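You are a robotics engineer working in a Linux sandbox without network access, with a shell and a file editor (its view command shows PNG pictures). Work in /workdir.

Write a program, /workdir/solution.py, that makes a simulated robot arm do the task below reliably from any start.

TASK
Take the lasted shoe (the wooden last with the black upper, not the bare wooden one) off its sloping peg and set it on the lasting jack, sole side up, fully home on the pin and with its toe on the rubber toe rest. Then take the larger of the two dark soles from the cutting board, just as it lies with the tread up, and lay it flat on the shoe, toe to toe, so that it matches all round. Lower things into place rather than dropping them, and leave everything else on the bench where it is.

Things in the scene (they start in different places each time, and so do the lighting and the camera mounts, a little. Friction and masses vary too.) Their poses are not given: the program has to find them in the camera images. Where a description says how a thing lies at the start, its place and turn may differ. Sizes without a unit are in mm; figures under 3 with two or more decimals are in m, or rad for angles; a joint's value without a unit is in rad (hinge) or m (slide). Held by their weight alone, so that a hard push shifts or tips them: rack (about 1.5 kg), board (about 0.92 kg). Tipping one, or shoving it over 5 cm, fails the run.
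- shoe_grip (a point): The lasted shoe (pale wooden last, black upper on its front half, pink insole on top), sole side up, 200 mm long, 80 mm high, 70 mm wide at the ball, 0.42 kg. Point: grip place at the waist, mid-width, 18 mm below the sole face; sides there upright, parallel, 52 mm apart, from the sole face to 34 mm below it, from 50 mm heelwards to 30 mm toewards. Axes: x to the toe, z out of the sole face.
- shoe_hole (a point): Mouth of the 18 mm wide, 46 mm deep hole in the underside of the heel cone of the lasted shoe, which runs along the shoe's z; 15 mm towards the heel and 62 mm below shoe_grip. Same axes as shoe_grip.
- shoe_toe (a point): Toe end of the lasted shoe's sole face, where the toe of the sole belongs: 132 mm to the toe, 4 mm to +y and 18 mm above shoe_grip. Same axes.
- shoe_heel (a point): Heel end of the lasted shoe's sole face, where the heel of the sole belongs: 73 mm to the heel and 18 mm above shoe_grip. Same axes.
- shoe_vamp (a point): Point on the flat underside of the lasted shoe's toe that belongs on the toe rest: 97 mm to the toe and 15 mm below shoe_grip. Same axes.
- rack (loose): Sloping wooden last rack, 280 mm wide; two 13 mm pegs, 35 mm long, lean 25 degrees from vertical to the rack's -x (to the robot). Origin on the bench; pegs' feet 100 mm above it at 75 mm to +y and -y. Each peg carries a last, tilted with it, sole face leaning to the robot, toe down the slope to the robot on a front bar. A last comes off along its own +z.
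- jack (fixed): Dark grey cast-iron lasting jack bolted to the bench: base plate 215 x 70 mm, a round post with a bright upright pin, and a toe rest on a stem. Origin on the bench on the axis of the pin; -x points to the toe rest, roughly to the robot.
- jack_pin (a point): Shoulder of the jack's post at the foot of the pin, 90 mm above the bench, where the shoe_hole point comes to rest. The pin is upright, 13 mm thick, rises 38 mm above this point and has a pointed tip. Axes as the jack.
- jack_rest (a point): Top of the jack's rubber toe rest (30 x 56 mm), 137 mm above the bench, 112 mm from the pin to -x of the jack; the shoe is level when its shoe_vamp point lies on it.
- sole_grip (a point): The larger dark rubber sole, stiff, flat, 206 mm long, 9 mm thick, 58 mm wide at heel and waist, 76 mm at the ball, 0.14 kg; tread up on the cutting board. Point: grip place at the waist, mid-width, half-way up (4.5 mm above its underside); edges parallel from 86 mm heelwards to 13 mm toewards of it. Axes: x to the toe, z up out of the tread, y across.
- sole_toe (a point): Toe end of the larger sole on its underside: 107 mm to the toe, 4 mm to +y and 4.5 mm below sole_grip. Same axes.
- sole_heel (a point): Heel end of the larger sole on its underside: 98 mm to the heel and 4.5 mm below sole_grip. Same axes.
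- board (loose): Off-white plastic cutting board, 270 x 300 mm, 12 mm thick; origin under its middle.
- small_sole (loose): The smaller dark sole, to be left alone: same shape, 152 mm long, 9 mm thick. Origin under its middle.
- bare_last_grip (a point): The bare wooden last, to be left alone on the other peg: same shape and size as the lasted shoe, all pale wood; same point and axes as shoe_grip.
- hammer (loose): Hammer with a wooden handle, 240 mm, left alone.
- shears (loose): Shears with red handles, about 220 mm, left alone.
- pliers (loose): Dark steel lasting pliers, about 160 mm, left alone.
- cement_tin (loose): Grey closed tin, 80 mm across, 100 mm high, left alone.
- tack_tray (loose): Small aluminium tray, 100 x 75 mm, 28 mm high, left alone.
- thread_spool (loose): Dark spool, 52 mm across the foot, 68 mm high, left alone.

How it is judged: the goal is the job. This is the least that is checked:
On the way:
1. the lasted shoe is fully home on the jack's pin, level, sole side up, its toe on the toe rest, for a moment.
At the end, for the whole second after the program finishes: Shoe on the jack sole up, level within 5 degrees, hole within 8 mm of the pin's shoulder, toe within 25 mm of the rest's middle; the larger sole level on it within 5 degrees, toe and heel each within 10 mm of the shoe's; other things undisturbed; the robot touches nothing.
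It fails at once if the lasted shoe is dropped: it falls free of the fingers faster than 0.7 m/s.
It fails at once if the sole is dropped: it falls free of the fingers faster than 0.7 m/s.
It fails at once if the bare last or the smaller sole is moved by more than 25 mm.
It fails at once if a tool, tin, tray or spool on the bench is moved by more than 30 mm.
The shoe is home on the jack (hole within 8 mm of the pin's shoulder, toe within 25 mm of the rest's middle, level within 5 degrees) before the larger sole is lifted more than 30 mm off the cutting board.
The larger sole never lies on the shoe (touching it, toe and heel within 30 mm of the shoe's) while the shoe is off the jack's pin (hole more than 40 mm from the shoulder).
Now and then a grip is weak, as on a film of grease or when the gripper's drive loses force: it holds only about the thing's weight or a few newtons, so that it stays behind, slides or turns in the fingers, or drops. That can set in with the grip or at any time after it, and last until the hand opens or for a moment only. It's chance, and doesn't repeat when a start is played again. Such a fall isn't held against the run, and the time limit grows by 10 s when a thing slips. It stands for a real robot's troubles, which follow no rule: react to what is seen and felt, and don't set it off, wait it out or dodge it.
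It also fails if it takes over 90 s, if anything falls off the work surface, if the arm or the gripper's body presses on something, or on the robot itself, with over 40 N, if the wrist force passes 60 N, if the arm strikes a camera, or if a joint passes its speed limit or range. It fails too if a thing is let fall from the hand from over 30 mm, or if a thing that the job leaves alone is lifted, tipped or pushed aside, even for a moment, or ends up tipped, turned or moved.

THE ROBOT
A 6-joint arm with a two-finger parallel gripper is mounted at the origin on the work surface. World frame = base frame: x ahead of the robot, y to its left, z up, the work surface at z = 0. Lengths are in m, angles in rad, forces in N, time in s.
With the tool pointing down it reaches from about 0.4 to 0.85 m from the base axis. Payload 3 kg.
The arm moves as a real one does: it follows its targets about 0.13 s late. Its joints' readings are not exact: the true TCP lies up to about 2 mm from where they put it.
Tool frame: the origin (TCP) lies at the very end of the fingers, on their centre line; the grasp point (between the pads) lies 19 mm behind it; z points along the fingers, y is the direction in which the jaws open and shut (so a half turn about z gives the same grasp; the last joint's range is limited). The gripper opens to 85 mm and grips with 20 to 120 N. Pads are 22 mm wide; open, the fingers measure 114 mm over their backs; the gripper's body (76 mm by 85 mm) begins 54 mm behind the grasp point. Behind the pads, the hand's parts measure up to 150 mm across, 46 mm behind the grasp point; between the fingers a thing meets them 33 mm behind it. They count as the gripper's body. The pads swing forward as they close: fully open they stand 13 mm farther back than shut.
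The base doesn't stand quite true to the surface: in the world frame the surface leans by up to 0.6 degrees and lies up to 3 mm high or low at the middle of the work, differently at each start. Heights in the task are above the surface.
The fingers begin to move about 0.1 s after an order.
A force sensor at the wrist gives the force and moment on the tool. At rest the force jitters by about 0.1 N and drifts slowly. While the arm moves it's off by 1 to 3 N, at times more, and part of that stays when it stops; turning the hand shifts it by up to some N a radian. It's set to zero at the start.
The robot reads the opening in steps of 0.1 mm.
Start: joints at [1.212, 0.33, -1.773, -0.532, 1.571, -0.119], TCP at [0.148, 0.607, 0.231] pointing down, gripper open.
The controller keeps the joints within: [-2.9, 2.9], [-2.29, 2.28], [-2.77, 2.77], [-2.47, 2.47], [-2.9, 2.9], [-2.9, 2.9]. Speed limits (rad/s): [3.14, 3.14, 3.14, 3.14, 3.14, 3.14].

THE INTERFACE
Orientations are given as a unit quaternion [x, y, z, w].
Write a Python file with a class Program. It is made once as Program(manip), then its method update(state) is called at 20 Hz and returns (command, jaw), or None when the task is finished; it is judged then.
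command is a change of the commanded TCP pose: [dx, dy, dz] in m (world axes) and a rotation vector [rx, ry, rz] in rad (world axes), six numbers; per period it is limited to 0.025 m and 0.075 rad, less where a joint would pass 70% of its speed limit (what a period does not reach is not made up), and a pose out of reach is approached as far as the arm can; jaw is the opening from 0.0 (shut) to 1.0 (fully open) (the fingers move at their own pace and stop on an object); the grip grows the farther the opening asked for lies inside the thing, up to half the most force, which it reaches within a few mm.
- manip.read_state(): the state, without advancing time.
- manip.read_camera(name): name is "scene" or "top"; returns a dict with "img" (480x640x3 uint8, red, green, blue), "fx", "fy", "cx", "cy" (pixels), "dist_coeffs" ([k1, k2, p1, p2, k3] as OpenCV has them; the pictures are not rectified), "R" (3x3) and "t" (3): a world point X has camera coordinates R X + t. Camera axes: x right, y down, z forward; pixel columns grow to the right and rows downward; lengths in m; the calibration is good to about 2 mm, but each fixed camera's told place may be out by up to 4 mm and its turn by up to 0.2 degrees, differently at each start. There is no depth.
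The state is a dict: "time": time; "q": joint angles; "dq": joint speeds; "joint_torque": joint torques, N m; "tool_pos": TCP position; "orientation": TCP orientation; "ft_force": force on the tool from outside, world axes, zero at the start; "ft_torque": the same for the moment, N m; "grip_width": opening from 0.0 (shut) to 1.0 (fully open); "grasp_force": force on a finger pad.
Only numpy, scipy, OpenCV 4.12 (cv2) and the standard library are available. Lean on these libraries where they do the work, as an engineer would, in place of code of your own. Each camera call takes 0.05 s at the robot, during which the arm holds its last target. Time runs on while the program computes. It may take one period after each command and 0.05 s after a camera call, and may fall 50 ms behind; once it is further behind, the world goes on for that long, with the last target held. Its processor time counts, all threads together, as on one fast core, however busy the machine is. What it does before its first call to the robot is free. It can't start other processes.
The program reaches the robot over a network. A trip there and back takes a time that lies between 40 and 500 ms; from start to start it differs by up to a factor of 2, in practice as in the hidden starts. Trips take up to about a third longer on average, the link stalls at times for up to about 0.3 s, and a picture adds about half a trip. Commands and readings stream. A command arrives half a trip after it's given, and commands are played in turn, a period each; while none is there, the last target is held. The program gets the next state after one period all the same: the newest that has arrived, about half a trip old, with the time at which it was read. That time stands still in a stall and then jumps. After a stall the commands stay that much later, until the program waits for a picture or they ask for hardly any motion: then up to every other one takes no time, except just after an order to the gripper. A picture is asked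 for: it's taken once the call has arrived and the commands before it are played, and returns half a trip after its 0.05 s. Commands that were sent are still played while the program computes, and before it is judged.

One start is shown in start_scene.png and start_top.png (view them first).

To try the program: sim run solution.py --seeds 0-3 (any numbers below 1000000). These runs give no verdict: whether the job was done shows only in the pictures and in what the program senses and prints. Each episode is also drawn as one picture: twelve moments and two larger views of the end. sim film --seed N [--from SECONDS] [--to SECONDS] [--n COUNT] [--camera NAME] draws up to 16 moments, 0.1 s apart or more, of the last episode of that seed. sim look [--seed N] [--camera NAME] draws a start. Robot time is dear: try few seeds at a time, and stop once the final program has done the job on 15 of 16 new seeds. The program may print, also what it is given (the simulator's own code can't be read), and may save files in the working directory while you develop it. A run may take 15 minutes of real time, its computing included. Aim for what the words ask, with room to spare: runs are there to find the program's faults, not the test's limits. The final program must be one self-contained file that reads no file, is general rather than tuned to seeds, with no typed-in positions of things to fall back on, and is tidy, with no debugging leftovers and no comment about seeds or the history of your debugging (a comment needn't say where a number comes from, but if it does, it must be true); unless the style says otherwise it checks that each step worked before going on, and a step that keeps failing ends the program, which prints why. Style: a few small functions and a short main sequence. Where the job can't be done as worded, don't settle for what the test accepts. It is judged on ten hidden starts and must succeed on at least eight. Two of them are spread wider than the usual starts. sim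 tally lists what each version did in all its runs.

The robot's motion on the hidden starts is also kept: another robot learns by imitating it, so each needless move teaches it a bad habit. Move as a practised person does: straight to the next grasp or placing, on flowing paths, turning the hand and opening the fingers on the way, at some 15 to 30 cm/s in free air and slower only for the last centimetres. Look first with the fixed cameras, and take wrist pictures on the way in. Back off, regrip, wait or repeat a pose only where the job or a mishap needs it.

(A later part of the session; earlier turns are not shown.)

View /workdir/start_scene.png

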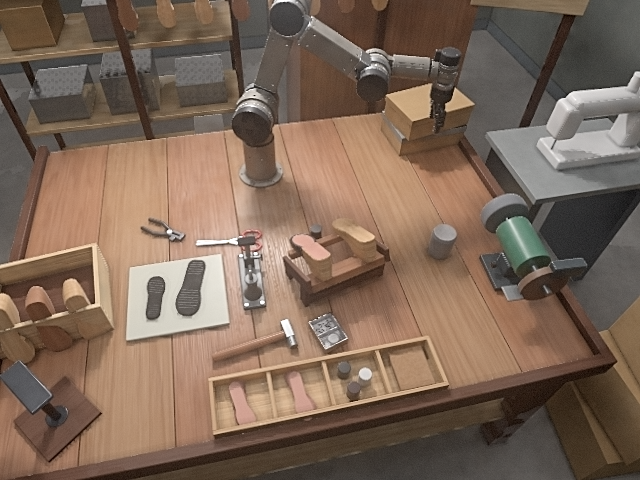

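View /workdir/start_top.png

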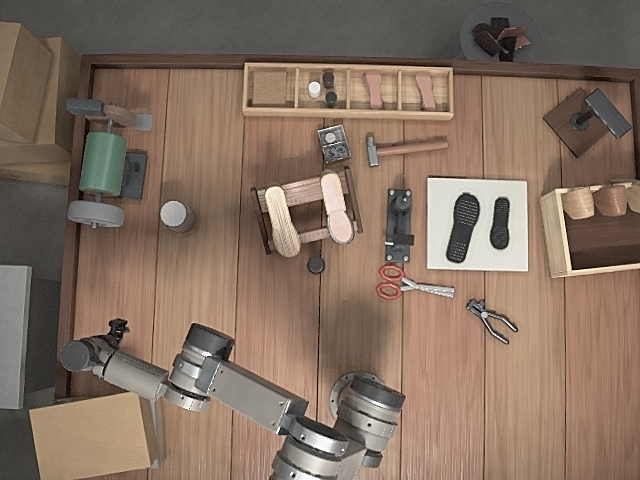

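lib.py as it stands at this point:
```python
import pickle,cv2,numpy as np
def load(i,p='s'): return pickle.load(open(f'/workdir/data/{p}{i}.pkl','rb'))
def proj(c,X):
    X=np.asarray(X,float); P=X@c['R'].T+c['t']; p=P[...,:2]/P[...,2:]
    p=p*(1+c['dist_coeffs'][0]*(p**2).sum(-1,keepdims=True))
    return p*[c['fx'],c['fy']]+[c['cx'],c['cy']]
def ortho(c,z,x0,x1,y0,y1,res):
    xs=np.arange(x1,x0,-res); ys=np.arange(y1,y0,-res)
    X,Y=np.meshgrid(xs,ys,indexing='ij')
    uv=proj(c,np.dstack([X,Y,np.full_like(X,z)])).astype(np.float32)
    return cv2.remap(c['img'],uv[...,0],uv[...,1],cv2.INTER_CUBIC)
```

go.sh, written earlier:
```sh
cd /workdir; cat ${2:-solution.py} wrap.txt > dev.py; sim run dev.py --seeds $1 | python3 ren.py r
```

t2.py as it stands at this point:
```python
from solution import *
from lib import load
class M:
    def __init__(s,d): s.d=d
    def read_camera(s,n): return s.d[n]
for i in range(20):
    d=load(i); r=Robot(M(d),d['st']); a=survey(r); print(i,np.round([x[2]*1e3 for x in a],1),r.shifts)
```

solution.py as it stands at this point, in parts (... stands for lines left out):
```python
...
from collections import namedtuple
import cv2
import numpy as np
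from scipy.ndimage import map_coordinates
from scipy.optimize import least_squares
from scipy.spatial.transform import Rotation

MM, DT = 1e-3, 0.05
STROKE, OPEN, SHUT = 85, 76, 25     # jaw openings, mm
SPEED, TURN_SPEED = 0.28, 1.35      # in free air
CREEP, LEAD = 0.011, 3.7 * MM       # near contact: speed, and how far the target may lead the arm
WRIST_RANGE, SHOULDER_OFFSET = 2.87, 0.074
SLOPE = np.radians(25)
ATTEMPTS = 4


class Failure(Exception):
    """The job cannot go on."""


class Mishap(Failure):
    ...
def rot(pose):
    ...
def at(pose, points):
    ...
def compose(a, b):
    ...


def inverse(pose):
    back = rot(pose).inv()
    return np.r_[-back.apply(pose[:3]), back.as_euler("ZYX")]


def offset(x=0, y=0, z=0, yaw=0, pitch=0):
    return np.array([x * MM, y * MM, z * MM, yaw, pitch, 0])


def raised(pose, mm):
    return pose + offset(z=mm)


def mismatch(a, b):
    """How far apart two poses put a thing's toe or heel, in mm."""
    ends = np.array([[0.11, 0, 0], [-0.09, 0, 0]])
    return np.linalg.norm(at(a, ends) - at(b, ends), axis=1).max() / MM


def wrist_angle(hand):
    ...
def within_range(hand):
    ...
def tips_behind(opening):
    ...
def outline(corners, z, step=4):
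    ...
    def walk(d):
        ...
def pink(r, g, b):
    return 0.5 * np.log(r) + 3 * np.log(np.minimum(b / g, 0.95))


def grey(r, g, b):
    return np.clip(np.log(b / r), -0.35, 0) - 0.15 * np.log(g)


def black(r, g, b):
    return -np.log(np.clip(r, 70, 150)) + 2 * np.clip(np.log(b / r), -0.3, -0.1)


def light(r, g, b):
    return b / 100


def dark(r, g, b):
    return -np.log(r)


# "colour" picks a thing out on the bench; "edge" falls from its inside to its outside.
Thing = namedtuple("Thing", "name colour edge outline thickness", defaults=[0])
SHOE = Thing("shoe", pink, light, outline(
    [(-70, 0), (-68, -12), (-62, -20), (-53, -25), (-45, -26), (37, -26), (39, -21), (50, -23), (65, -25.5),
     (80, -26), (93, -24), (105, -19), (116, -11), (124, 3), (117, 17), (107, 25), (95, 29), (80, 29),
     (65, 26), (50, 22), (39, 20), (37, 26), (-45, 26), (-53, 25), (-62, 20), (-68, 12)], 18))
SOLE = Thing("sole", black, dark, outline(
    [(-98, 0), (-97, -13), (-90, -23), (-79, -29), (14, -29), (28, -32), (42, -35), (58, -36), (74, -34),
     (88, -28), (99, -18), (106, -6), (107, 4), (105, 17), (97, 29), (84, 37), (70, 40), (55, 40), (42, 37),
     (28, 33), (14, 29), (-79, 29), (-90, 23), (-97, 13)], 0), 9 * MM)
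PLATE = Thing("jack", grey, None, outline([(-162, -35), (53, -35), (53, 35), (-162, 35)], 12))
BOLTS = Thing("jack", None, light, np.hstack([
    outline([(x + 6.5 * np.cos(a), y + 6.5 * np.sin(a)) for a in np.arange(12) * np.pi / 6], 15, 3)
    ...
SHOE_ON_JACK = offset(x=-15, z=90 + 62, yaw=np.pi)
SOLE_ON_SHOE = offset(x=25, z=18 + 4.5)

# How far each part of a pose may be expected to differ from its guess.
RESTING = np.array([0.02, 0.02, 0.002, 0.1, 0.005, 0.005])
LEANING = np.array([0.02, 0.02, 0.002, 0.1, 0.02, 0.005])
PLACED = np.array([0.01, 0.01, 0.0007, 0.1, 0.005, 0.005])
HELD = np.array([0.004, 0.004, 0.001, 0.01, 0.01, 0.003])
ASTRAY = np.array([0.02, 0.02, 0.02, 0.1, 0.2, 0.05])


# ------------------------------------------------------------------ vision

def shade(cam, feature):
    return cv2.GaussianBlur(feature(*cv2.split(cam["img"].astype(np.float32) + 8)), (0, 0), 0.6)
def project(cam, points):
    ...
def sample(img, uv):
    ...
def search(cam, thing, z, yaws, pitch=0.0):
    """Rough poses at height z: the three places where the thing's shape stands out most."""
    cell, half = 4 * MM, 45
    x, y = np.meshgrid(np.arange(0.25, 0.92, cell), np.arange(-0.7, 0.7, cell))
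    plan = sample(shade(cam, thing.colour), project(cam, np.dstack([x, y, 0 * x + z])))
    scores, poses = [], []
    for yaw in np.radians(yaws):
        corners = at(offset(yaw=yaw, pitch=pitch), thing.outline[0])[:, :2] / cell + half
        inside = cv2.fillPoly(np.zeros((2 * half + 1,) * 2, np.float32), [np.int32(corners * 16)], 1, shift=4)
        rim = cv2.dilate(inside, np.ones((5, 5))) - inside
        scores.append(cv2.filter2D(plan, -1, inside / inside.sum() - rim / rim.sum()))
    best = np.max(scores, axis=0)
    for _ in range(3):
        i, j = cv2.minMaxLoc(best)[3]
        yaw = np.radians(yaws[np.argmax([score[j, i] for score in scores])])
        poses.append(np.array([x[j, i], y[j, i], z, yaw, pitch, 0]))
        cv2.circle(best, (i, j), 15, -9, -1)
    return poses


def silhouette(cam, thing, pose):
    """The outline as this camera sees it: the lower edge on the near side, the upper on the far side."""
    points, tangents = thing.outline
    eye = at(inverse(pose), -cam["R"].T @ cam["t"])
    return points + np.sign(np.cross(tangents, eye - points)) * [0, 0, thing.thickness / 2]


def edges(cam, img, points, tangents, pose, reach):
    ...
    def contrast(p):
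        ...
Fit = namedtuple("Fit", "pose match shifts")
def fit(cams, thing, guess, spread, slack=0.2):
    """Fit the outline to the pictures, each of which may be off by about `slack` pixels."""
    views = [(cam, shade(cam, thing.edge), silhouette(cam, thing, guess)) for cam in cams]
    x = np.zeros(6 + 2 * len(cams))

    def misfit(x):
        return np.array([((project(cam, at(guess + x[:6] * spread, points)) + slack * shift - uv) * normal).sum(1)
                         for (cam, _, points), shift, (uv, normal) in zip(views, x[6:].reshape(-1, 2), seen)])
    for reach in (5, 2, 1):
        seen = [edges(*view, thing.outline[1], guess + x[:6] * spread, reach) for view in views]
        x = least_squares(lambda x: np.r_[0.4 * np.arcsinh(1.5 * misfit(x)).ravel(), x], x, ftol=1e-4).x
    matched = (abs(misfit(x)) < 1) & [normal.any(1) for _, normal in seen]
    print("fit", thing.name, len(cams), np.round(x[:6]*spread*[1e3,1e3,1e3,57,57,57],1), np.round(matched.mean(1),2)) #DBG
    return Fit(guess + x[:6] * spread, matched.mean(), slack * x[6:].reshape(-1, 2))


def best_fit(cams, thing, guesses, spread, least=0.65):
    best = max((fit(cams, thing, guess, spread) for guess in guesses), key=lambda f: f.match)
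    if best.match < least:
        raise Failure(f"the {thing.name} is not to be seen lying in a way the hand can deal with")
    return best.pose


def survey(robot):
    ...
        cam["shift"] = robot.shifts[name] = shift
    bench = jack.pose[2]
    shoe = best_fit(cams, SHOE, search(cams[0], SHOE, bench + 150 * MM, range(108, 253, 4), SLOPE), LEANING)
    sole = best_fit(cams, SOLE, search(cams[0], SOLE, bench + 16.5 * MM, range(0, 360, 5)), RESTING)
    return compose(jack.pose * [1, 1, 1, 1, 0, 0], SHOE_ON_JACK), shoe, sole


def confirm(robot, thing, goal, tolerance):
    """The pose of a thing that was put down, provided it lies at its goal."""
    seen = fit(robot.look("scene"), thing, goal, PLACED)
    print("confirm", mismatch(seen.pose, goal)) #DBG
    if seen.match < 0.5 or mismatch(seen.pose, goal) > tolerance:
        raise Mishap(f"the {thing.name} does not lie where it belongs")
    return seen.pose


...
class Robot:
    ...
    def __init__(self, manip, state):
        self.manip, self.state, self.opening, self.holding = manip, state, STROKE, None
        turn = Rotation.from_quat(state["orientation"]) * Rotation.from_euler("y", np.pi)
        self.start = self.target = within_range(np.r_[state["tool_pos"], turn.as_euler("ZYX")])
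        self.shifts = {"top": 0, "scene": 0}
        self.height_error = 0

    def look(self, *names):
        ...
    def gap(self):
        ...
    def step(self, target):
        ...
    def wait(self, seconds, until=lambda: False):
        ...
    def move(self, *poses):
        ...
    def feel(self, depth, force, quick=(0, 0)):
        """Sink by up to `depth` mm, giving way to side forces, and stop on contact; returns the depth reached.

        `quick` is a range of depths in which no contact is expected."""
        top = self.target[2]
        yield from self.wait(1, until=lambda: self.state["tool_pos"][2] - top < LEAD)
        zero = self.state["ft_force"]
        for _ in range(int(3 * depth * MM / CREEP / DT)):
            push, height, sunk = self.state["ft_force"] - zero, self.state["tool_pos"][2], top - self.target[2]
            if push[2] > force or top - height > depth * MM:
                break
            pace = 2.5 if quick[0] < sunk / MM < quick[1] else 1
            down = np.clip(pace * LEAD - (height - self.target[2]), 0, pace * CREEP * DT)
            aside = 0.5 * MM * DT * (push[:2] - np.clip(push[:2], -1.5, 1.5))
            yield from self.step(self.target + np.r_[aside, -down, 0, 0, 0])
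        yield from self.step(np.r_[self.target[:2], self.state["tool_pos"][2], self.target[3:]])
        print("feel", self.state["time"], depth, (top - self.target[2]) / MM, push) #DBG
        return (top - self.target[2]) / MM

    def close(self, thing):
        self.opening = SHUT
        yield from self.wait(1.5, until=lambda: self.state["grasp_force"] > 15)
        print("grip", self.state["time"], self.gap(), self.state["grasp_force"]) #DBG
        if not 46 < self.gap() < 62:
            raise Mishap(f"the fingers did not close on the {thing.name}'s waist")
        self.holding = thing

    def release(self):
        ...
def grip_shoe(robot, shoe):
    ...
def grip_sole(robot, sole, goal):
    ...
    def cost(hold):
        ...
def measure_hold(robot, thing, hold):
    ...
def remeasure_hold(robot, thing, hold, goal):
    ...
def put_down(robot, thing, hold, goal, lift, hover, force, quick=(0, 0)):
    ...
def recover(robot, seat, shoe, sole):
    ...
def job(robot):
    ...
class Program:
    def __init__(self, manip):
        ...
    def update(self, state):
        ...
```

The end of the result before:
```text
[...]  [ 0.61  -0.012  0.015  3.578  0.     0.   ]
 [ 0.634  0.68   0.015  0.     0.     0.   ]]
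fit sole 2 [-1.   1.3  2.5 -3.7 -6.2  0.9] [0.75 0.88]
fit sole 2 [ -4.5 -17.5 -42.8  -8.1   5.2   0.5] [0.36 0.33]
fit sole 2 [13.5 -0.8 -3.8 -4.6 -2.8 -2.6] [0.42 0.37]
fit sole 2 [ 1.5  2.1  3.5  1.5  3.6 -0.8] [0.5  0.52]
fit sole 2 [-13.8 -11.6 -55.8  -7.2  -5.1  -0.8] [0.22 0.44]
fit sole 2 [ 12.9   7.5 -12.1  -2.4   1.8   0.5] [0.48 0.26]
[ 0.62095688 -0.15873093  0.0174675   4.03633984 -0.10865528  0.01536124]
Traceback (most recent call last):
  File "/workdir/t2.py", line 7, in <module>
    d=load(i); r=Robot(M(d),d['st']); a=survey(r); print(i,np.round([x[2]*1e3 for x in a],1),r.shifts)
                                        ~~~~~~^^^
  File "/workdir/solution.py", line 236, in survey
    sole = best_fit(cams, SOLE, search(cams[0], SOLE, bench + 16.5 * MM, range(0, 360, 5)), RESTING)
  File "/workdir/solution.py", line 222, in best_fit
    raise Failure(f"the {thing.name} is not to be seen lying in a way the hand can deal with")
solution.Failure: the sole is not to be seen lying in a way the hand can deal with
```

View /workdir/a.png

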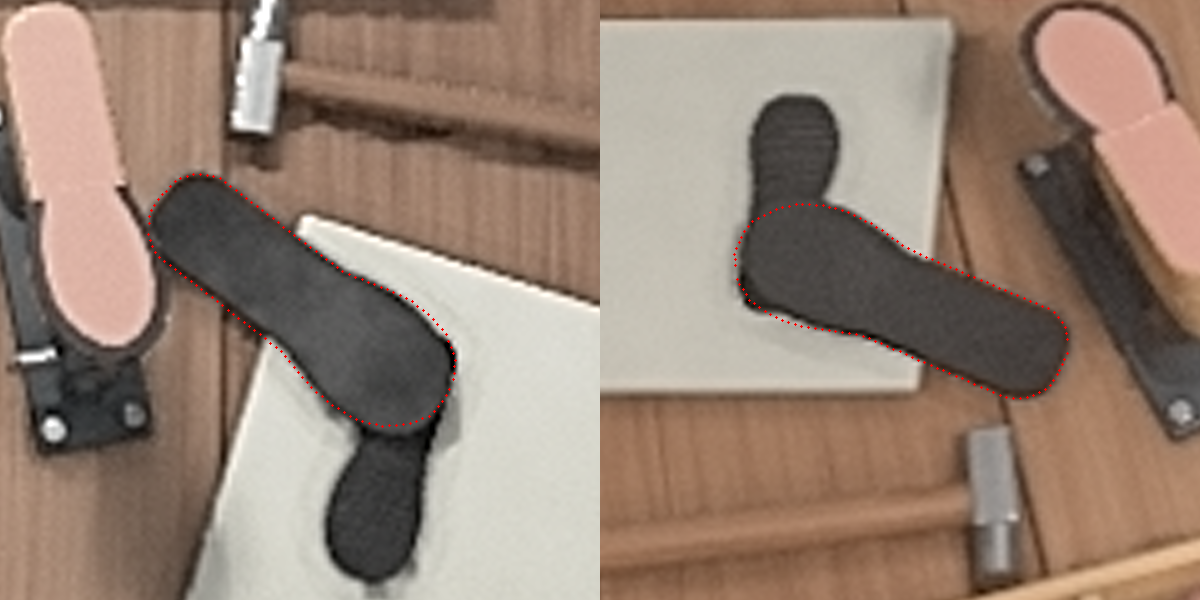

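```bash
cd /workdir; cat > t4.py <<'E'
import solution as S
from solution import *
from lib import load
import inspect
src=inspect.getsource(search).replace('poses.append(np.array([x[j, i], y[j, i], z, yaw, pitch, 0]))','poses.append(np.array([x[j, i], y[j, i], yaw,best[j,i]]))')
exec(src,S.__dict__)
np.set_printoptions(precision=2,suppress=True,linewidth=200)
def mix(r,g,b): return -np.log(np.clip(r,55,200))+1.5*np.clip(np.log(b/r),-.3,-.1)
C=[dict(load(i)['top'],shift=0) for i in range(20)]+[dict(load(7,'fall')['pics'][-2][2],shift=0)]
for i,c in enumerate(C):
    print(i,np.array(S.search(c,SHOE,.15,range(108,253,4),SLOPE))[:,3],np.array(S.search(c,PLATE,.012,range(-72,73,4)))[:,3],*[np.array(S.search(c,SOLE._replace(colour=f),.0165,range(0,360,5)))[:,[1,3]].ravel() for f in (dark,mix)])
E
python3 t4.py
```

```text
0 [0.56 0.56 0.48] [0.3  0.19 0.18] [-0.21  0.97 -0.33  0.7  -0.63  0.63] [-0.21  0.84 -0.33  0.59  0.1   0.47]
1 [0.57 0.55 0.5 ] [0.28 0.23 0.17] [-0.3   1.05 -0.43  0.74 -0.62  0.53] [-0.3   0.97 -0.43  0.64  0.69  0.61]
2 [0.64 0.51 0.48] [0.28 0.18 0.18] [-0.19  1.01 -0.34  0.75 -0.63  0.56] [-0.19  0.95 -0.34  0.68 -0.19  0.51]
3 [0.58 0.44 0.42] [0.29 0.19 0.17] [-0.26  1.04 -0.38  0.73 -0.26  0.53] [-0.26  0.98 -0.38  0.66 -0.26  0.53]
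4 [0.53 0.41 0.39] [0.28 0.18 0.16] [-0.2   1.08 -0.34  0.72 -0.7   0.57] [-0.2   0.93 -0.34  0.59  0.02  0.52]
5 [0.55 0.42 0.42] [0.28 0.17 0.17] [-0.25  1.07 -0.37  0.73 -0.63  0.61] [-0.25  1.01 -0.37  0.67 -0.23  0.53]
6 [0.5  0.42 0.35] [0.24 0.15 0.15] [-0.32  0.75 -0.44  0.56 -0.32  0.4 ] [-0.32  0.73 -0.45  0.55 -0.32  0.43]
7 [0.55 0.39 0.36] [0.3  0.2  0.18] [-0.35  0.99 -0.22  0.7  -0.32  0.5 ] [-0.35  0.92 -0.03  0.62 -0.22  0.59]
8 [0.62 0.54 0.49] [0.28 0.17 0.17] [-0.29  1.01 -0.43  0.74 -0.69  0.63] [-0.29  0.94 -0.44  0.63 -0.7   0.54]
9 [0.54 0.44 0.37] [0.29 0.18 0.17] [-0.38  1.02 -0.24  0.7  -0.7   0.57] [-0.38  0.95 -0.24  0.6  -0.04  0.53]
10 [0.59 0.38 0.38] [0.27 0.16 0.16] [-0.22  0.99 -0.34  0.71 -0.7   0.55] [-0.22  0.94 -0.34  0.65 -0.22  0.52]
11 [0.67 0.47 0.41] [0.31 0.19 0.19] [-0.39  1.03 -0.26  0.66 -0.7   0.59] [-0.39  0.85 -0.06  0.58 -0.26  0.5 ]
12 [0.57 0.47 0.44] [0.29 0.19 0.17] [-0.42  1.01 -0.29  0.76 -0.42  0.54] [-0.42  0.81 -0.3   0.61 -0.08  0.54]
13 [0.47 0.39 0.38] [0.26 0.16 0.16] [-0.3   0.82 -0.41  0.59 -0.63  0.45] [-0.3   0.81 -0.41  0.58 -0.04  0.45]
14 [0.56 0.41 0.39] [0.29 0.2  0.18] [-0.32  0.84 -0.21  0.68 -0.63  0.52] [-0.32  0.78 -0.2   0.59  0.02  0.54]
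15 [0.42 0.37 0.33] [0.23 0.17 0.15] [-0.31  0.68 -0.18  0.51 -0.62  0.43] [-0.31  0.47  0.01  0.46 -0.19  0.39]
16 [0.52 0.48 0.46] [0.29 0.17 0.15] [-0.31  1.03 -0.42  0.73 -0.3   0.55] [-0.31  0.88 -0.42  0.58 -0.3   0.51]
17 [0.46 0.33 0.32] [0.26 0.16 0.16] [-0.4   0.83 -0.28  0.56 -0.62  0.45] [-0.4   0.8  -0.28  0.51 -0.02  0.44]
18 [0.59 0.46 0.42] [0.27 0.17 0.17] [-0.4   1.07 -0.27  0.71 -0.7   0.6 ] [-0.4   0.97 -0.27  0.6  -0.38  0.52]
19 [0.47 0.34 0.33] [0.29 0.18 0.18] [-0.38  0.85 -0.26  0.68 -0.41  0.46] [-0.38  0.74 -0.27  0.6  -0.26  0.56]
20 [0.38 0.38 0.36] [0.18 0.17 0.16] [-0.22  0.71 -0.16  0.56 -0.63  0.48] [-0.16  0.63 -0.21  0.61 -0.01  0.54]
```

```bash
cd /workdir; python3 - <<'E'
s=open('solution.py').read()
def rep(a,b):
    global s
    assert s.count(a)==1,(a,s.count(a)); s=s.replace(a,b)
def between(a,b,new):
    global s
    i=s.index(a); j=s.index(b,i); s=s[:i]+new+s[j:]
between('def black(','def light(','')
rep('Thing("sole", black, dark','Thing("sole", dark, dark')
rep('''def offset(x=0, y=0, z=0, yaw=0, pitch=0):
    return np.array([x * MM, y * MM, z * MM, yaw, pitch, 0])''','''def offset(x=0, y=0, z=0, yaw=0, pitch=0, roll=0):
    return np.array([x * MM, y * MM, z * MM, yaw, pitch, roll])''')
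rep('''    return points + np.sign(np.cross(tangents, eye - points)) * [0, 0, thing.thickness / 2]''',
'''    rim = points + np.sign(np.cross(tangents, eye - points)) * [0, 0, thing.thickness / 2]
    return rim, tangents * np.sign(eye[2])''')
rep('shade(cam, thing.edge), silhouette(','shade(cam, thing.edge), *silhouette(')
rep('(cam, _, points), shift','(cam, _, points, _), shift')
rep('edges(*view, thing.outline[1], guess','edges(*view, guess')
rep('''ASTRAY = np''','''SLIPPED = np.array([0.02, 0.02, 0.02, 0.005, 0.2, 0.003])
ASTRAY = np''')
between('def best_fit(','def confirm(','''def best_fit(cams, thing, guesses, spread, least=0.7):
    """The pose from the first guess that fits very well, or else from the one that fits best."""
    best = Fit(None, least, None)
    for guess in guesses:
        best = max(best, fit(cams, thing, guess, spread), key=lambda f: f.match)
        if best.match > 0.92:
            break
    if best.pose is None:
        raise Failure(f"the {thing.name} is not to be seen where the hand can take it")
    return best.pose


def find_shoe(cams, guesses, spread):
    """The lasted shoe is told from the bare last by its insole, which is less yellow than wood."""
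    blues = [shade(cam, lambda r, g, b: b / g) for cam in cams]
    middle = SHOE.outline[0] * [0.8, 0.4, 1]

    def has_insole(pose):
        print("blue", [np.median(sample(blue, project(cam, at(pose, middle)))).round(2) for cam, blue in zip(cams, blues)]) #DBG
        return all(np.median(sample(blue, project(cam, at(pose, middle)))) > 0.82 for cam, blue in zip(cams, blues))
    return best_fit(cams, SHOE, filter(has_insole, guesses), spread)


def survey(robot):
    """Where the shoe belongs, and where shoe and sole are. The jack's bolts also bring the cameras into line."""
    cams = robot.look("top", "scene")
    plate = search(cams[0], PLATE, 12 * MM, range(-72, 73, 4))[0]
    jack = fit(cams, BOLTS, raised(plate, -12), RESTING, slack=0.6)
    if jack.match < 0.5:
        raise Failure("the jack is not to be seen")
    for cam, name, shift in zip(cams, ("top", "scene"), jack.shifts):
        cam["shift"] = robot.shifts[name] = shift
    bench = jack.pose[2]
    shoe = find_shoe(cams, search(cams[0], SHOE, bench + 150 * MM, range(108, 253, 4), SLOPE), LEANING)
    sole = best_fit(cams, SOLE, search(cams[0], SOLE, bench + 16.5 * MM, range(0, 360, 5)), RESTING)
    return compose(level(jack.pose), SHOE_ON_JACK), shoe, sole


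''')
rep('def mismatch(','''def level(pose):
    return np.r_[pose[:4], 0, 0]


def at_height(pose, z):
    return np.r_[pose[:2], z, pose[3:]]


def mismatch(''')
between('        turn = Rotation.from_quat','    def gap(','''        self.start = self.target = within_range(self.pose())
        self.shifts = {"top": 0, "scene": 0}

    def look(self, *names):
        cams = [dict(self.manip.read_camera(name), shift=self.shifts[name]) for name in names]
        self.state = self.manip.read_state()
        return cams

    def pose(self):
        turn = Rotation.from_quat(self.state["orientation"]) * Rotation.from_euler("y", np.pi)
        return np.r_[self.state["tool_pos"], turn.as_euler("ZYX")]

''')
rep('''self.step(np.r_[self.target[:2], self.state["tool_pos"][2], self.target[3:]])''','''self.step(at_height(self.target, self.state["tool_pos"][2]))''')
between('    def close(','class Program','''    def close(self, thing, pose):
        """Grip the thing that lies at `pose`, anew if the grip feels weak; returns the hold."""
        for _ in range(ATTEMPTS):
            self.opening = SHUT
            firm = yield from self.wait(1.5, until=lambda: self.state["grasp_force"] > 30 or self.gap() < 42)
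            print("grip", self.state["time"], self.gap(), self.state["grasp_force"]) #DBG
            if not 46 < self.gap() < 62:
                raise Mishap(f"the fingers did not close on the {thing.name}'s waist")
            if firm:
                self.holding = thing
                return compose(inverse(pose), self.pose())
            yield from self.release()
        raise Failure("the grip stays weak")

    def release(self):
        self.opening, self.holding = OPEN, None
        if not (yield from self.wait(2, until=lambda: self.gap() > 59)):
            raise Failure("the fingers do not open")


# ------------------------------------------------------------------- steps

def reach_shoe(robot, shoe):
    """Bring the fingers round the waist, near the shoe's centre of mass."""
    hold = offset(x=14, z=-21 - tips_behind(52))
    robot.opening = OPEN
    yield from robot.move(compose(shoe, raised(hold, 115)), compose(shoe, hold))


def reach_sole(robot, sole, goal):
    """Bring the fingertips beside the waist, with the hand that way round which lets the wrist reach the goal."""
    def cost(hold):
        pick, place = (abs(wrist_angle(compose(pose, hold))[0]) for pose in (sole, goal))
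        return pick > WRIST_RANGE, max(place - WRIST_RANGE, 0), pick
    grip = compose(sole, min((offset(z=-4.5 - tips_behind(56), yaw=yaw) for yaw in (0, np.pi)), key=cost))
    swing = tips_behind(OPEN) - tips_behind(56)
    leave = at_height(robot.target, max(robot.target[2], goal[2] + 40 * MM))
    yield from robot.move(leave, at_height(grip, max(grip[2] + 60 * MM, goal[2] - 25 * MM)), raised(grip, 8 - swing))
    # The tips swing forward as they close, so they feel for the board and then stand off from it.
    touched = (yield from robot.feel(16, 3.5)) < 16
    yield from robot.move(raised(robot.target, swing + 1.5) if touched else grip)
    yield from robot.wait(0.2)
    robot.opening = SHUT
    yield from robot.wait(DT)


def measure_hold(robot, thing, hold):
    """The hold as the scene camera sees it by the heel, or None if the thing has shifted in the fingers."""
    cams = robot.look("scene")
    guess = compose(robot.pose(), inverse(hold))
    seen = fit(cams, thing._replace(outline=thing.outline[:, thing.outline[0, :, 0] < -15 * MM]), guess, HELD)
    if seen.match > 0.55 and mismatch(seen.pose, guess) < 10:
        return compose(inverse(seen.pose), robot.pose())
    return None


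def remeasure_hold(robot, thing, hold, goal):
    """Turn a thing that has slid or turned between the pads side-on to the cameras and measure the hold afresh."""
    print(f"The {thing.name} has shifted in the fingers.")
    hand = raised(compose(goal, hold), 110)
    wrist = wrist_angle(hand)[0]
    yield from robot.move(at_height(robot.target, hand[2]), hand + offset(yaw=-1.3 if wrist < -1.5 else 1.3))
    yield from robot.wait(0.2)
    cams = robot.look("top", "scene")
    guesses = [compose(robot.pose(), compose(inverse(hold), offset(z=-6, pitch=pitch)))
               for pitch in np.radians(range(-36, 61, 8))]
    seen = compose(inverse(best_fit(cams, thing, guesses, SLIPPED, least=0.4)), robot.pose())
    return np.array([seen[0], hold[1], seen[2], hold[3], seen[4], hold[5]])


def put_down(robot, thing, hold, goal, lift, hover, force, quick=(0, 0)):
    """Carry the thing by way of `lift` to `hover` mm over its goal, check the hold, lower it home and let go."""
    path = [lift]
    for _ in range(ATTEMPTS):
        home = compose(goal, hold)
        yield from robot.move(*path, at_height(home, max(lift[2], home[2] + 50 * MM)), raised(home, hover))
        yield from robot.wait(0.1)
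        seen, path = measure_hold(robot, thing, hold), []
        if seen is not None:
            yield from robot.move(raised(compose(goal, seen), hover))
            if (yield from robot.feel(hover + 7, force, quick)) > hover - 6:
                yield from robot.release()
                return
        hold = yield from remeasure_hold(robot, thing, hold, goal)
    raise Failure(f"the {thing.name} will not go home")


def recover(robot, seat, shoe, sole):
    """Let go and find shoe and sole again, clearing the top camera's view if they have strayed."""
    yield from robot.release()
    away = compose(robot.target, offset(z=max(0.25 - robot.target[2], 0.01) / MM))
    yield from robot.move(away)
    shoes, soles = [seat, shoe], [sole, compose(seat, SOLE_ON_SHOE)]
    try:
        cams = robot.look("scene")
        return best_fit(cams, SHOE, shoes, PLACED, least=0.8), best_fit(cams, SOLE, soles, PLACED, least=0.8)
    except Failure:
        yield from robot.move(at_height(robot.start, 0.25))
    cams, bench = robot.look("top", "scene"), seat[2] - SHOE_ON_JACK[2]
    shoe = find_shoe(cams, shoes + search(cams[0], SHOE, seat[2], range(0, 360, 5)), ASTRAY)
    soles += [pose for z in (12, 175) for pose in search(cams[0], SOLE, bench + z * MM, range(0, 360, 5))]
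    sole = best_fit(cams, SOLE, soles, ASTRAY, least=0.6)
    if fit(cams, SOLE, compose(sole, offset(roll=np.pi)), ASTRAY).match > fit(cams, SOLE, sole, ASTRAY).match:
        raise Failure("the sole has fallen tread down")
    return shoe, sole


def job(robot):
    seat, shoe, sole = survey(robot)
    print(np.round([seat, shoe, sole], 4)) #DBG
    for _ in range(ATTEMPTS):
        try:
            if mismatch(shoe, seat) > SEATED:
                yield from reach_shoe(robot, shoe)
                hold = yield from robot.close(SHOE, shoe)
                off_peg = compose(shoe, raised(hold, 140))
                yield from put_down(robot, SHOE, hold, seat, off_peg, hover=45, force=9, quick=(14, 37))
            yield from reach_sole(robot, sole, compose(seat, SOLE_ON_SHOE))
            goal = compose(level(confirm(robot, SHOE, seat, SEATED)), SOLE_ON_SHOE)
            hold = yield from robot.close(SOLE, sole)
            off_board = at_height(robot.target, goal[2] + 25 * MM)
            yield from put_down(robot, SOLE, hold, goal, off_board, hover=8, force=3.5)
            yield from robot.move(raised(robot.target, 90))
            confirm(robot, SOLE, goal, MATCHED)
            return
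        except Mishap as mishap:
            print(f"Trying again: {mishap}.")
            shoe, sole = yield from recover(robot, seat, shoe, sole)
    raise Failure("too many attempts went wrong")


''')
rep('ATTEMPTS = 4','SEATED, MATCHED = 12, 6             # how far the ends of shoe and sole may be from their goals, mm\nATTEMPTS = 4')
open('solution.py','w').write(s)
E
python3 t2.py | sed 's/array//g;s/np.float32//g' | awk '/^fit/{sub(/\[[^\]]*\]/,"");printf "%s| ",$0; next}/^blue/{printf "%s",$0;next}{print $1,$2,$3,$4}'
python3 - <<'E'
from solution import *
from lib import load
P=load(7,'fall')['pics'];cams=[dict(P[-2][2],shift=[.33,-.5]),dict(P[-1][2],shift=[.18,-.63])]
p=best_fit(cams,SOLE,search(cams[0],SOLE,.012,range(0,360,5)),ASTRAY,.6);fit(cams,SOLE,compose(p,offset(roll=np.pi)),ASTRAY);fit(cams,SOLE,p,ASTRAY)
for i in (0,6,15):
  d=load(i);cams=[dict(d[n],shift=0) for n in ('top','scene')]
  p=best_fit(cams,SOLE,search(cams[0],SOLE,.012,range(0,360,5)),ASTRAY,.6);fit(cams,SOLE,compose(p,offset(roll=np.pi)),ASTRAY)
E
```

```text
fit sole 2 [-14.8   3.4 -23.6   3.5 -10.   -0.8] [0.37 0.53]
fit sole 2 [-1.   1.3  5.5 -3.7 -6.2  0.9] [0.74 0.86]
fit sole 2 [-0.8 11.2 29.6 -2.9  3.2  0.3] [0.34 0.08]
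fit sole 2 [-4.5 -1.8 -7.1  1.3 -1.7 -7.6] [0.35 0.73]
fit sole 2 [-0.   0.   0.1 -0.  -0.2  0.5] [0.72 0.89]
fit sole 2 [-4.9  3.5 17.5  1.6 -0.2 -0.1] [1. 1.]
fit sole 2 [ 2.1 -2.4 -5.3  1.9  0.8  1. ] [0.89 0.83]
fit sole 2 [-0.8  2.9  4.6  1.8 -0.5  0.2] [0.95 1.  ]
fit sole 2 [ 2.9 -0.6  3.5  1.2 -4.1  4.5] [0.78 0.89]
fit sole 2 [-0.7 -3.9 -5.3  2.2 -0.3  0.4] [0.99 1.  ]
fit sole 2 [ 3.4 -1.   0.5  1.2 -1.3  3.5] [0.8  0.83]
Traceback (most recent call last):
  File "/workdir/t2.py", line 7, in <module>
    d=load(i); r=Robot(M(d),d['st']); a=survey(r); print(i,np.round([x[2]*1e3 for x in a],1),r.shifts)
                                        ~~~~~~^^^
  File "/workdir/solution.py", line 251, in survey
    cams = robot.look("top", "scene")
  File "/workdir/solution.py", line 285, in look
    self.state = self.manip.read_state()
                 ^^^^^^^^^^^^^^^^^^^^^
AttributeError: 'M' object has no attribute 'read_state'
```

```bash
cd /workdir; sed -i 's/    def read_camera(s,n): return s.d\[n\]/&\n    def read_state(s): return s.d["st"]/' t2.py
python3 t2.py | sed 's/array//g;s/np.float32//g' | awk '/^fit/{sub(/\[[^\]]*\]/,"");printf "%s| ",$0; next}/^blue/{printf "%s",$0;next}{print $1,$2,$3,$4}'
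python3 - <<'E'
from solution import *
from lib import load
P=load(7,'fall')['pics'];cams=[dict(P[-2][2],shift=[.33,-.5]),dict(P[-1][2],shift=[.18,-.63])]
p=best_fit(cams,SOLE,search(cams[0],SOLE,.012,range(0,360,5)),ASTRAY,.6)
for y in (-.06,-.03,0,.03,.06): fit(cams,SOLE,compose(p,offset(roll=np.pi,yaw=y)),RESTING)
E
```

```text
fit jack 2  [1.   0.68]| blue [(0.92), (0.91)]fit shoe 2  [0.98 0.98]| fit sole 2  [1. 1.]| 0 [155.5 155.2 20.2]
fit jack 2  [1. 1.]| blue [(0.96), (0.91)]fit shoe 2  [0.9  0.97]| fit sole 2  [0.98 1.  ]| 1 [150.3 145.7 13.
fit jack 2  [1.   0.84]| blue [(0.91), (0.89)]fit shoe 2  [0.89 0.98]| fit sole 2  [0.99 1.  ]| 2 [153.4 151.8 17.6]
fit jack 2  [1.  0.7]| blue [(0.91), (0.88)]fit shoe 2  [0.92 0.91]| blue [(0.94), (0.77)]blue [(0.94), (0.93)]fit shoe 2  [0.48 0.  ]| fit sole 2  [0.99 1.  ]| 3 [151.8 148.5 15.7]
fit jack 2  [1.   0.86]| blue [(0.93), (0.9)]fit shoe 2  [0.94 1.  ]| fit sole 2  [0.99 0.99]| 4 [153.6 150.9 17.
fit jack 2  [1. 1.]| blue [(0.91), (0.9)]fit shoe 2  [1. 1.]| fit sole 2  [1. 1.]| 5 [152.1 151. 13.1]
fit jack 2  [1.   0.95]| blue [(0.94), (0.89)]fit shoe 2  [0.95 0.93]| fit sole 2  [1. 1.]| 6 [152.2 148.4 16.2]
fit jack 2  [1.   0.77]| blue [(0.92), (0.89)]fit shoe 2  [0.88 0.87]| blue [(0.9), (0.8)]blue [(0.95), (0.77)]fit sole 2  [1. 1.]| 7 [153.7 152. 16.7]
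fit jack 2  [1.   0.95]| blue [(0.93), (0.89)]fit shoe 2  [0.89 0.99]| fit sole 2  [0.98 0.99]| 8 [151. 145.3 14.3]
fit jack 2  [1.   0.95]| blue [(0.9), (0.9)]fit shoe 2  [0.98 0.98]| fit sole 2  [0.99 1.  ]| 9 [153.7 150.4 18.2]
fit jack 2  [1.   0.93]| blue [(0.95), (0.92)]fit shoe 2  [0.62 0.96]| blue [(0.83), (0.83)]fit shoe 2  [0.25 0.34]| blue [(0.95), (0.92)]fit shoe 2  [0.34 0.48]| fit sole 2  [0.99 1.  ]| 10 [151.4 149.4 14.7]
fit jack 2  [1. 1.]| blue [(0.9), (0.91)]fit shoe 2  [0.99 0.97]| fit sole 2  [0.98 1.  ]| 11 [151.6 146.3 15.8]
fit jack 2  [1.   0.91]| blue [(0.92), (0.89)]fit shoe 2  [0.96 0.89]| fit sole 2  [1. 1.]| 12 [151.3 146.9 15.5]
fit jack 2  [1.   0.77]| blue [(0.92), (0.9)]fit shoe 2  [0.99 0.97]| fit sole 2  [1. 1.]| 13 [152.8 149.5 17.6]
fit jack 2  [1.   0.82]| blue [(0.92), (0.87)]fit shoe 2  [0.92 0.8 ]| blue [(0.92), (0.79)]blue [(0.94), (0.81)]fit sole 2  [0.98 1.  ]| 14 [152.1 147.7 16.5]
fit jack 2  [1.   0.71]| blue [(0.91), (0.9)]fit shoe 2  [0.96 0.96]| fit sole 2  [0.99 1.  ]| 15 [150.9 147.2 12.5]
fit jack 2  [1.   0.77]| blue [(0.91), (0.89)]fit shoe 2  [0.96 0.95]| fit sole 2  [0.98 0.95]| 16 [152.2 148.7 17.5]
fit jack 2  [1.   0.71]| blue [(0.92), (0.9)]fit shoe 2  [0.98 0.99]| fit sole 2  [0.98 0.99]| 17 [149.7 146.1 11.
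fit jack 2  [1.   0.98]| blue [(0.94), (0.89)]fit shoe 2  [1.   0.97]| fit sole 2  [1. 1.]| 18 [151.9 147.6 14.8]
fit jack 2  [1.   0.95]| blue [(0.91), (0.9)]fit shoe 2  [0.96 0.95]| fit sole 2  [1. 1.]| 19 [153.5 151.7 17.6]
fit sole 2 [-14.8   3.4 -23.6   3.5 -10.   -0.8] [0.37 0.53]
fit sole 2 [-1.   1.3  5.5 -3.7 -6.2  0.9] [0.74 0.86]
fit sole 2 [-0.8 11.2 29.6 -2.9  3.2  0.3] [0.34 0.08]
fit sole 2 [ 3.8 -0.9 -0.4  3.1 -0.  -0. ] [0.54 0.41]
fit sole 2 [ 4.  -0.6 -0.2  1.7 -0.  -0. ] [0.53 0.44]
fit sole 2 [ 3.9 -1.3 -0.4  0.2 -0.  -0. ] [0.46 0.45]
fit sole 2 [ 4.2 -3.  -0.3 -0.3 -0.  -0. ] [0.53 0.5 ]
fit sole 2 [ 4.2 -2.9 -0.3 -2.  -0.  -0. ] [0.52 0.5 ]
```

```bash
cd /workdir; python3 - <<'E'
s=open('solution.py').read()
a='''    rim = points + np.sign(np.cross(tangents, eye - points)) * [0, 0, thing.thickness / 2]
    return rim, tangents * np.sign(eye[2])'''
b='''    tangents = tangents * np.sign(eye[2])
    return points + np.sign(np.cross(tangents, eye - points)) * [0, 0, thing.thickness / 2], tangents'''
assert a in s; open('solution.py','w').write(s.replace(a,b))
E
python3 - <<'E'
from solution import *
from lib import load
P=load(7,'fall')['pics'];cams=[dict(P[-2][2],shift=[.33,-.5]),dict(P[-1][2],shift=[.18,-.63])]
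p=best_fit(cams,SOLE,search(cams[0],SOLE,.012,range(0,360,5)),ASTRAY,.6)
for y in (-.06,0,.06): fit(cams,SOLE,compose(p,offset(roll=np.pi,yaw=y)),ASTRAY)
for i in (0,6,15):
  d=load(i);cams=[dict(d[n],shift=0) for n in ('top','scene')]
  p=best_fit(cams,SOLE,search(cams[0],SOLE,.012,range(0,360,5)),ASTRAY,.6);fit(cams,SOLE,compose(p,offset(roll=np.pi)),ASTRAY)
E
cat > truth.py <<'E'
# dev only: after the job, park the arm and measure the result with the top camera
s=open('solution.py').read()
s=s.replace('''            goal = compose(level(confirm(robot, SHOE, seat, SEATED)), SOLE_ON_SHOE)
''','''            goal = compose(level(confirm(robot, SHOE, seat, SEATED)), SOLE_ON_SHOE)
            T = fit(robot.look("top"), SHOE, seat, PLACED)
''').replace('''MATCHED)
            return''','''MATCHED)
            yield from robot.move(robot.target+offset(x=-150,y=-350,z=30))
            yield from robot.wait(.2)
            U = fit(robot.look("top"), SOLE, goal, PLACED)
            d = compose(inverse(compose(T.pose,SOLE_ON_SHOE)), U.pose); print("TRUTH", np.round(d*[1e3,1e3,1e3,57,57,57],1), T.match, U.match, "shoe/seat", np.round(compose(inverse(seat),T.pose)*[1e3,1e3,1e3,57,57,57],1))
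            return''')
open('solution_t.py','w').write(s)
E
python3 truth.py; bash go.sh 11-18 solution_t.py | grep -v -e '^ *\[' -e 'fit jack' -e 'fit s... 2' -e blue; sim tally
```

```text
fit sole 2 [-14.8   3.4 -23.6   3.5 -10.   -0.8] [0.37 0.53]
fit sole 2 [-1.   1.3  5.5 -3.7 -6.2  0.9] [0.74 0.86]
fit sole 2 [-0.8 11.2 29.6 -2.9  3.2  0.3] [0.34 0.08]
fit sole 2 [ 0.3 -1.4  0.5  4.6 -0.3  0.7] [0.71 0.85]
fit sole 2 [ 0.2 -1.7  0.3  1.3 -0.5  0.9] [0.69 0.85]
fit sole 2 [ 0.2 -1.6  0.2 -2.1 -0.5  1.1] [0.68 0.85]
fit sole 2 [-4.9  3.5 17.5  1.6 -0.2 -0.1] [1. 1.]
fit sole 2 [ 0.1 -1.5  0.2  2.3  0.1  0.7] [0.92 0.9 ]
fit sole 2 [-0.8  2.9  4.6  1.8 -0.5  0.2] [0.95 1.  ]
fit sole 2 [ 0.4 -1.5  0.1  2.2  0.   0.9] [0.9  0.96]
fit sole 2 [-0.7 -3.9 -5.3  2.2 -0.3  0.4] [0.99 1.  ]
fit sole 2 [ 0.4 -1.5  0.   2.  -0.2  0.6] [0.9  0.93]
seed 11: ran (29.37 s, 0.5 s of it while the program computed)
  peaks (forces smoothed over 0.04 s; joint_speed as a share of its limit): {'wrist_N': 29.87, 'joint_speed': 0.36}
  printed:
    grip 3.875 51.11147540983607 62.177932262420654
    fit shoe 1 [ 2.4 -2.1 -0.1 -0.  -0.1  0. ] [0.69]
    feel 11.275 52 43.49168704637382 [4.99160925 1.36541644 9.18276358]
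    feel 17.175 16 8.686630262143543 [-0.60878241  2.11643829  6.71405784]
    fit shoe 1 [ 1.8 -1.   0.  -0.8 -0.   0. ] [0.79]
    confirm 2.8599302957961314
    fit shoe 1 [-2.   2.5 -0.   0.8 -0.   0. ] [0.94]
    grip 18.2833 55.1534543325527 61.54747009277344
    fit sole 1 [-1.  -0.8  0.  -0.   0.   0. ] [0.9]
    feel 23.975 15 9.293777320894842 [-3.71567701  0.22267313  8.17143336]
    fit sole 1 [-0.6  0.2 -0.   0.2 -0.   0. ] [1.]
    confirm 0.7900103726608931
    fit sole 1 [-3.6  1.1 -0.  -0.1  0.   0. ] [0.93]
    TRUTH [-0.3  1.6  0.  -1.7  0.  -0. ] 0.9385964912280702 0.926829268292683 shoe/seat [ 2.1 -2.3 -0.   0.8 -0.   0. ]
    Done.
seed 12: ran (31.55 s, 0.55 s of it while the program computed)
  peaks (forces smoothed over 0.04 s; joint_speed as a share of its limit): {'wrist_N': 42.75, 'joint_speed': 0.5}
  printed:
    grip 5.125 51.2418618266979 63.13140034675598
    fit shoe 1 [ 0.6 -1.7 -0.  -0.   0.  -0. ] [0.86]
    feel 13.05 52 46.983208128078104 [-4.28142099  1.72038161 10.75191965]
    feel 17.8333 16 3.649696225162114 [-3.62853269  2.440539    7.03651305]
    fit shoe 1 [ 1.9 -0.7  0.  -1.  -0.  -0. ] [0.95]
    confirm 3.1362193432123884
    fit shoe 1 [ 0.2  1.7  0.  -0.2  0.   0. ] [1.]
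    grip 19.1333 55.1534543325527 61.578354835510254
    fit sole 1 [ 4.4  2.  -0.2  0.  -0.1 -0. ] [0.98]
    feel 25.7833 15 9.201472578320823 [-3.94707093 -0.45077911  5.75275133]
    fit sole 1 [ 3.4 -0.  -0.1  0.3  0.   0. ] [0.93]
    confirm 3.5341738007554233
    fit sole 1 [ 0.9  0.   0.   0.1  0.  -0. ] [0.93]
    TRUTH [-2.3  2.4  0.1 -0.7  0.  -0. ] 1.0 0.9349593495934959 shoe/seat [-0.4 -1.6  0.  -0.2  0.   0. ]
    Done.
seed 13: ran (32.05 s, 0.54 s of it while the program computed)
  peaks (forces smoothed over 0.04 s; joint_speed as a share of its limit): {'wrist_N': 28.42, 'joint_speed': 0.49}
  printed:
    grip 4.6333 51.11147540983607 62.743481397628784
    fit shoe 1 [-1.6  1.4  0.1  0.   0.   0. ] [1.]
    feel 13.0583 52 47.1662431995836 [-4.13549967  2.13263548 11.54060658]
    feel 18.4583 16 11.007246173645918 [-4.39573864  3.80628544  6.14320919]
    fit shoe 1 [ 4.2 -0.9  0.   0.6 -0.1 -0. ] [0.99]
    confirm 4.99442657331549
    fit shoe 1 [ 2.6 -0.1  0.   1.3  0.   0. ] [0.89]
    grip 19.825 55.023067915690866 61.31232424046175
    fit sole 1 [ 4.   1.7 -0.2  0.  -0.1  0. ] [1.]
    feel 26.1333 15 7.028116707725684 [-2.8661603   0.56221356  5.41123701]
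    fit sole 1 [ 2.6  0.8 -0.   0.1  0.   0. ] [0.89]
    confirm 2.7509620094165435
    fit sole 1 [ 2.   0.2 -0.   0.4  0.   0. ] [0.83]
    TRUTH [-3.1  1.5 -0.  -0.3 -0.  -0. ] 0.8859649122807017 0.8292682926829268 shoe/seat [-2.5  0.8  0.   1.3  0.   0. ]
    Done.
seed 14: ran (26.6 s, 0.54 s of it while the program computed)
  peaks (forces smoothed over 0.04 s; joint_speed as a share of its limit): {'wrist_N': 26.88, 'joint_speed': 0.3}
  printed:
    grip 3.7417 51.2418618266979 62.67869710922241
    fit shoe 1 [ 0.7  2.  -0.   0.  -0.   0. ] [0.94]
    feel 10.825 52 45.14587431981637 [-6.1532157   1.44804497 14.1835667 ]
    feel 15.2333 16 6.3308710625595355 [-2.65395741  1.2288507   4.84947447]
    fit shoe 1 [ 1.2  0.7  0.  -0.1 -0.1 -0. ] [0.97]
    confirm 1.4544501480095826
    fit shoe 1 [-0.6  1.7  0.   0.2  0.   0. ] [0.96]
    grip 16.3167 54.89268149882904 61.14768326282501
    fit sole 1 [-1.3  2.3  0.1  0.1  0.  -0. ] [0.92]
    feel 21.2583 15 9.565362125947747 [-3.84350617  0.62619418  7.73067152]
    fit sole 1 [ 1.7  0.3 -0.   0.7  0.   0. ] [0.94]
    confirm 2.2785730422228676
    fit sole 1 [ 0.4  0.6  0.   0.2  0.  -0. ] [0.74]
    TRUTH [-2.2  0.1  0.1 -0.   0.  -0. ] 0.9649122807017544 0.7398373983739838 shoe/seat [ 0.8 -1.6  0.   0.2  0.   0. ]
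    Done.
seed 15: ran (28.18 s, 0.54 s of it while the program computed)
  peaks (forces smoothed over 0.04 s; joint_speed as a share of its limit): {'wrist_N': 32.46, 'joint_speed': 0.32}
  printed:
    grip 4.475 51.11147540983607 63.267366886138916
    fit shoe 1 [-0.3  2.6  0.   0.   0.   0. ] [0.94]
    feel 11.7917 52 47.82817952976277 [-3.67125822  0.45756205 10.31392515]
    feel 16.7833 16 9.93631522328602 [-5.73221718  3.1477707  10.78296196]
    fit shoe 1 [ 4.4 -0.7  0.  -0.1 -0.  -0. ] [0.91]
    confirm 4.49595885666893
    fit shoe 1 [ 0.3  0.  -0.   0.1 -0.  -0. ] [1.]
    grip 17.8833 54.89268149882904 61.495420932769775
    fit sole 1 [ 2.5  2.6 -0.1  0.  -0.1  0. ] [0.92]
    feel 22.8333 15 8.800581723833051 [-3.35587293  0.68127277  7.28380576]
    fit sole 1 [ 3.  -0.5 -0.   0.7 -0.   0. ] [0.82]
    confirm 3.727284754298332
    fit sole 1 [-0.6  0.7  0.1  0.3  0.  -0. ] [0.76]
    TRUTH [-3.4  0.6  0.1  0.2  0.   0. ] 1.0 0.7642276422764228 shoe/seat [-0.3  0.  -0.   0.1 -0.  -0. ]
    Done.
seed 16: ran (35.18 s, 0.99 s of it while the program computed)
  peaks (forces smoothed over 0.04 s; joint_speed as a share of its limit): {'wrist_N': 32.47, 'joint_speed': 0.43}
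  printed:
    grip 4.1333 51.2418618266979 62.374634742736816
    fit shoe 1 [ 0.8  1.2 -0.  -0.  -0.   0. ] [0.67]
    feel 9.0583 52 11.036118603725498 [-9.66785525 -6.60885908  9.49434324]
    The shoe has shifted in the fingers.
    fit shoe 1 [ 0.8  1.9 -0.   0.  -0.   0. ] [0.67]
    feel 19.05 52 48.410455504867166 [-3.96348587  2.40852425  9.56223436]
    feel 23.65 16 5.3805430134051555 [-5.60805464  2.6244126  11.02525791]
    fit shoe 1 [ 3.8  0.9  0.  -0.3 -0.1 -0. ] [0.97]
    confirm 4.1446864375013135
    fit shoe 1 [ 0.8 -2.8  0.   0.2 -0.   0. ] [1.]
    grip 24.8083 55.1534543325527 61.89003825187683
    fit sole 1 [ 2.6  1.9 -0.1  0.  -0.   0. ] [1.]
    feel 29.75 15 8.626462285221848 [-5.59459794  0.63560773  8.80566998]
    fit sole 1 [ 2.3  0.2 -0.   0.7 -0.   0. ] [0.86]
    confirm 3.2430185922084354
    fit sole 1 [-0.8 -3.3  0.   0.1  0.  -0. ] [0.8]
    TRUTH [-2.   0.7  0.  -0.5  0.  -0. ] 1.0 0.7967479674796748 shoe/seat [ 1.   2.7  0.   0.2 -0.   0. ]
    Done.
seed 17: ran (38.03 s, 0.96 s of it while the program computed)
  peaks (forces smoothed over 0.04 s; joint_speed as a share of its limit): {'wrist_N': 42.77, 'joint_speed': 0.56}
  printed:
    grip 4.3667 51.2418618266979 54.17092144489288
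    fit shoe 1 [ 8.8  0.5 -0.4 -0.  -0.2 -0. ] [1.]
    feel 12.1417 52 33.83558654981933 [-1.3855104   7.7260539  16.16002866]
    The shoe has shifted in the fingers.
    fit shoe 1 [-3.   0.4  0.2  0.   0.1 -0. ] [1.]
    feel 22.0083 52 47.736484569998346 [-4.89919652 -0.0763541  14.92524075]
    feel 26.55 16 5.772950033922626 [-4.0130997   3.14858899  9.62490167]
    fit shoe 1 [ 3.3 -1.5  0.   0.2 -0.1 -0. ] [1.]
    confirm 3.9870091481412384
    fit shoe 1 [-0.2  2.2  0.   1.1  0.   0. ] [0.85]
    grip 27.6167 55.023067915690866 61.06873869895935
    fit sole 1 [-0.4  1.2  0.   0.1  0.  -0. ] [1.]
    feel 32.7083 15 7.897747278366146 [-3.45086786  0.20864877  9.07718636]
    fit sole 1 [ 0.6  0.9  0.   0.9 -0.   0. ] [0.96]
    confirm 2.14285329307137
    fit sole 1 [-2.2  2.3 -0.   0.3  0.  -0. ] [0.89]
    TRUTH [-0.3  1.6 -0.  -0.5  0.  -0. ] 0.8508771929824561 0.8861788617886179 shoe/seat [-1.  -2.   0.   1.1  0.   0. ]
    Done.
seed 18: ran (30.74 s, 0.57 s of it while the program computed)
  peaks (forces smoothed over 0.04 s; joint_speed as a share of its limit): {'wrist_N': 51.4, 'joint_speed': 0.25}
  printed:
    grip 4.7 51.11147540983607 62.68480896949768
    fit shoe 1 [ 1.   2.4 -0.   0.  -0.   0. ] [0.97]
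    feel 13.5417 52 47.684117207913964 [-3.06233789  0.17253403 10.65791913]
    feel 18.5667 16 5.3276184578164 [-2.559097    2.13118493  7.59253042]
    fit shoe 1 [ 1.4 -0.1  0.  -1.1 -0.1 -0. ] [0.87]
    confirm 2.527235805183627
    fit shoe 1 [0.7 0.9 0.  0.1 0.  0. ] [0.97]
    grip 19.8667 55.1534543325527 61.45794153213501
    fit sole 1 [ 0.3  2.9 -0.   0.1 -0.   0. ] [1.]
    feel 24.9833 15 8.475527025262858 [-3.52419081  0.81338186  5.62748102]
    fit sole 1 [ 2.  -0.6 -0.   0.3  0.   0. ] [0.84]
    confirm 2.3810925601327795
    fit sole 1 [-0.5 -0.5  0.   0.   0.   0. ] [0.87]
    TRUTH [ 0.   0.9  0.  -1.2  0.  -0. ] 0.9736842105263158 0.8699186991869918 shoe/seat [-0.8 -0.8  0.   0.1  0.   0. ]
    Done.
seed 11 drawn, picture: /workdir/pics/film_33_11.png
seed 12 drawn, picture: /workdir/pics/film_33_12.png
seed 13 drawn, picture: /workdir/pics/film_33_13.png
seed 14 drawn, picture: /workdir/pics/film_33_14.png
seed 15 drawn, picture: /workdir/pics/film_33_15.png
seed 16 drawn, picture: /workdir/pics/film_33_16.png
seed 17 drawn, picture: /workdir/pics/film_33_17.png
seed 18 drawn, picture: /workdir/pics/film_33_18.png
8 run
version 1, probe.py: 20 runs, on seeds 0-19; peak wrist force 0 N, highest fall 0 mm, largest shift of a thing to be left alone 0 mm
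version 2, dev.py: 1 runs, on seeds 0; peak wrist force 52 N, highest fall 0 mm, largest shift of a thing to be left alone 7 mm
version 3, dev.py: 4 runs, on seeds 7-10; peak wrist force 36 N, highest fall 136 mm, largest shift of a thing to be left alone 12 mm
version 4, dev.py: 8 runs, on seeds 11-18; peak wrist force 51 N, highest fall 0 mm, largest shift of a thing to be left alone 2 mm
The program as it stands hasn't run.
```

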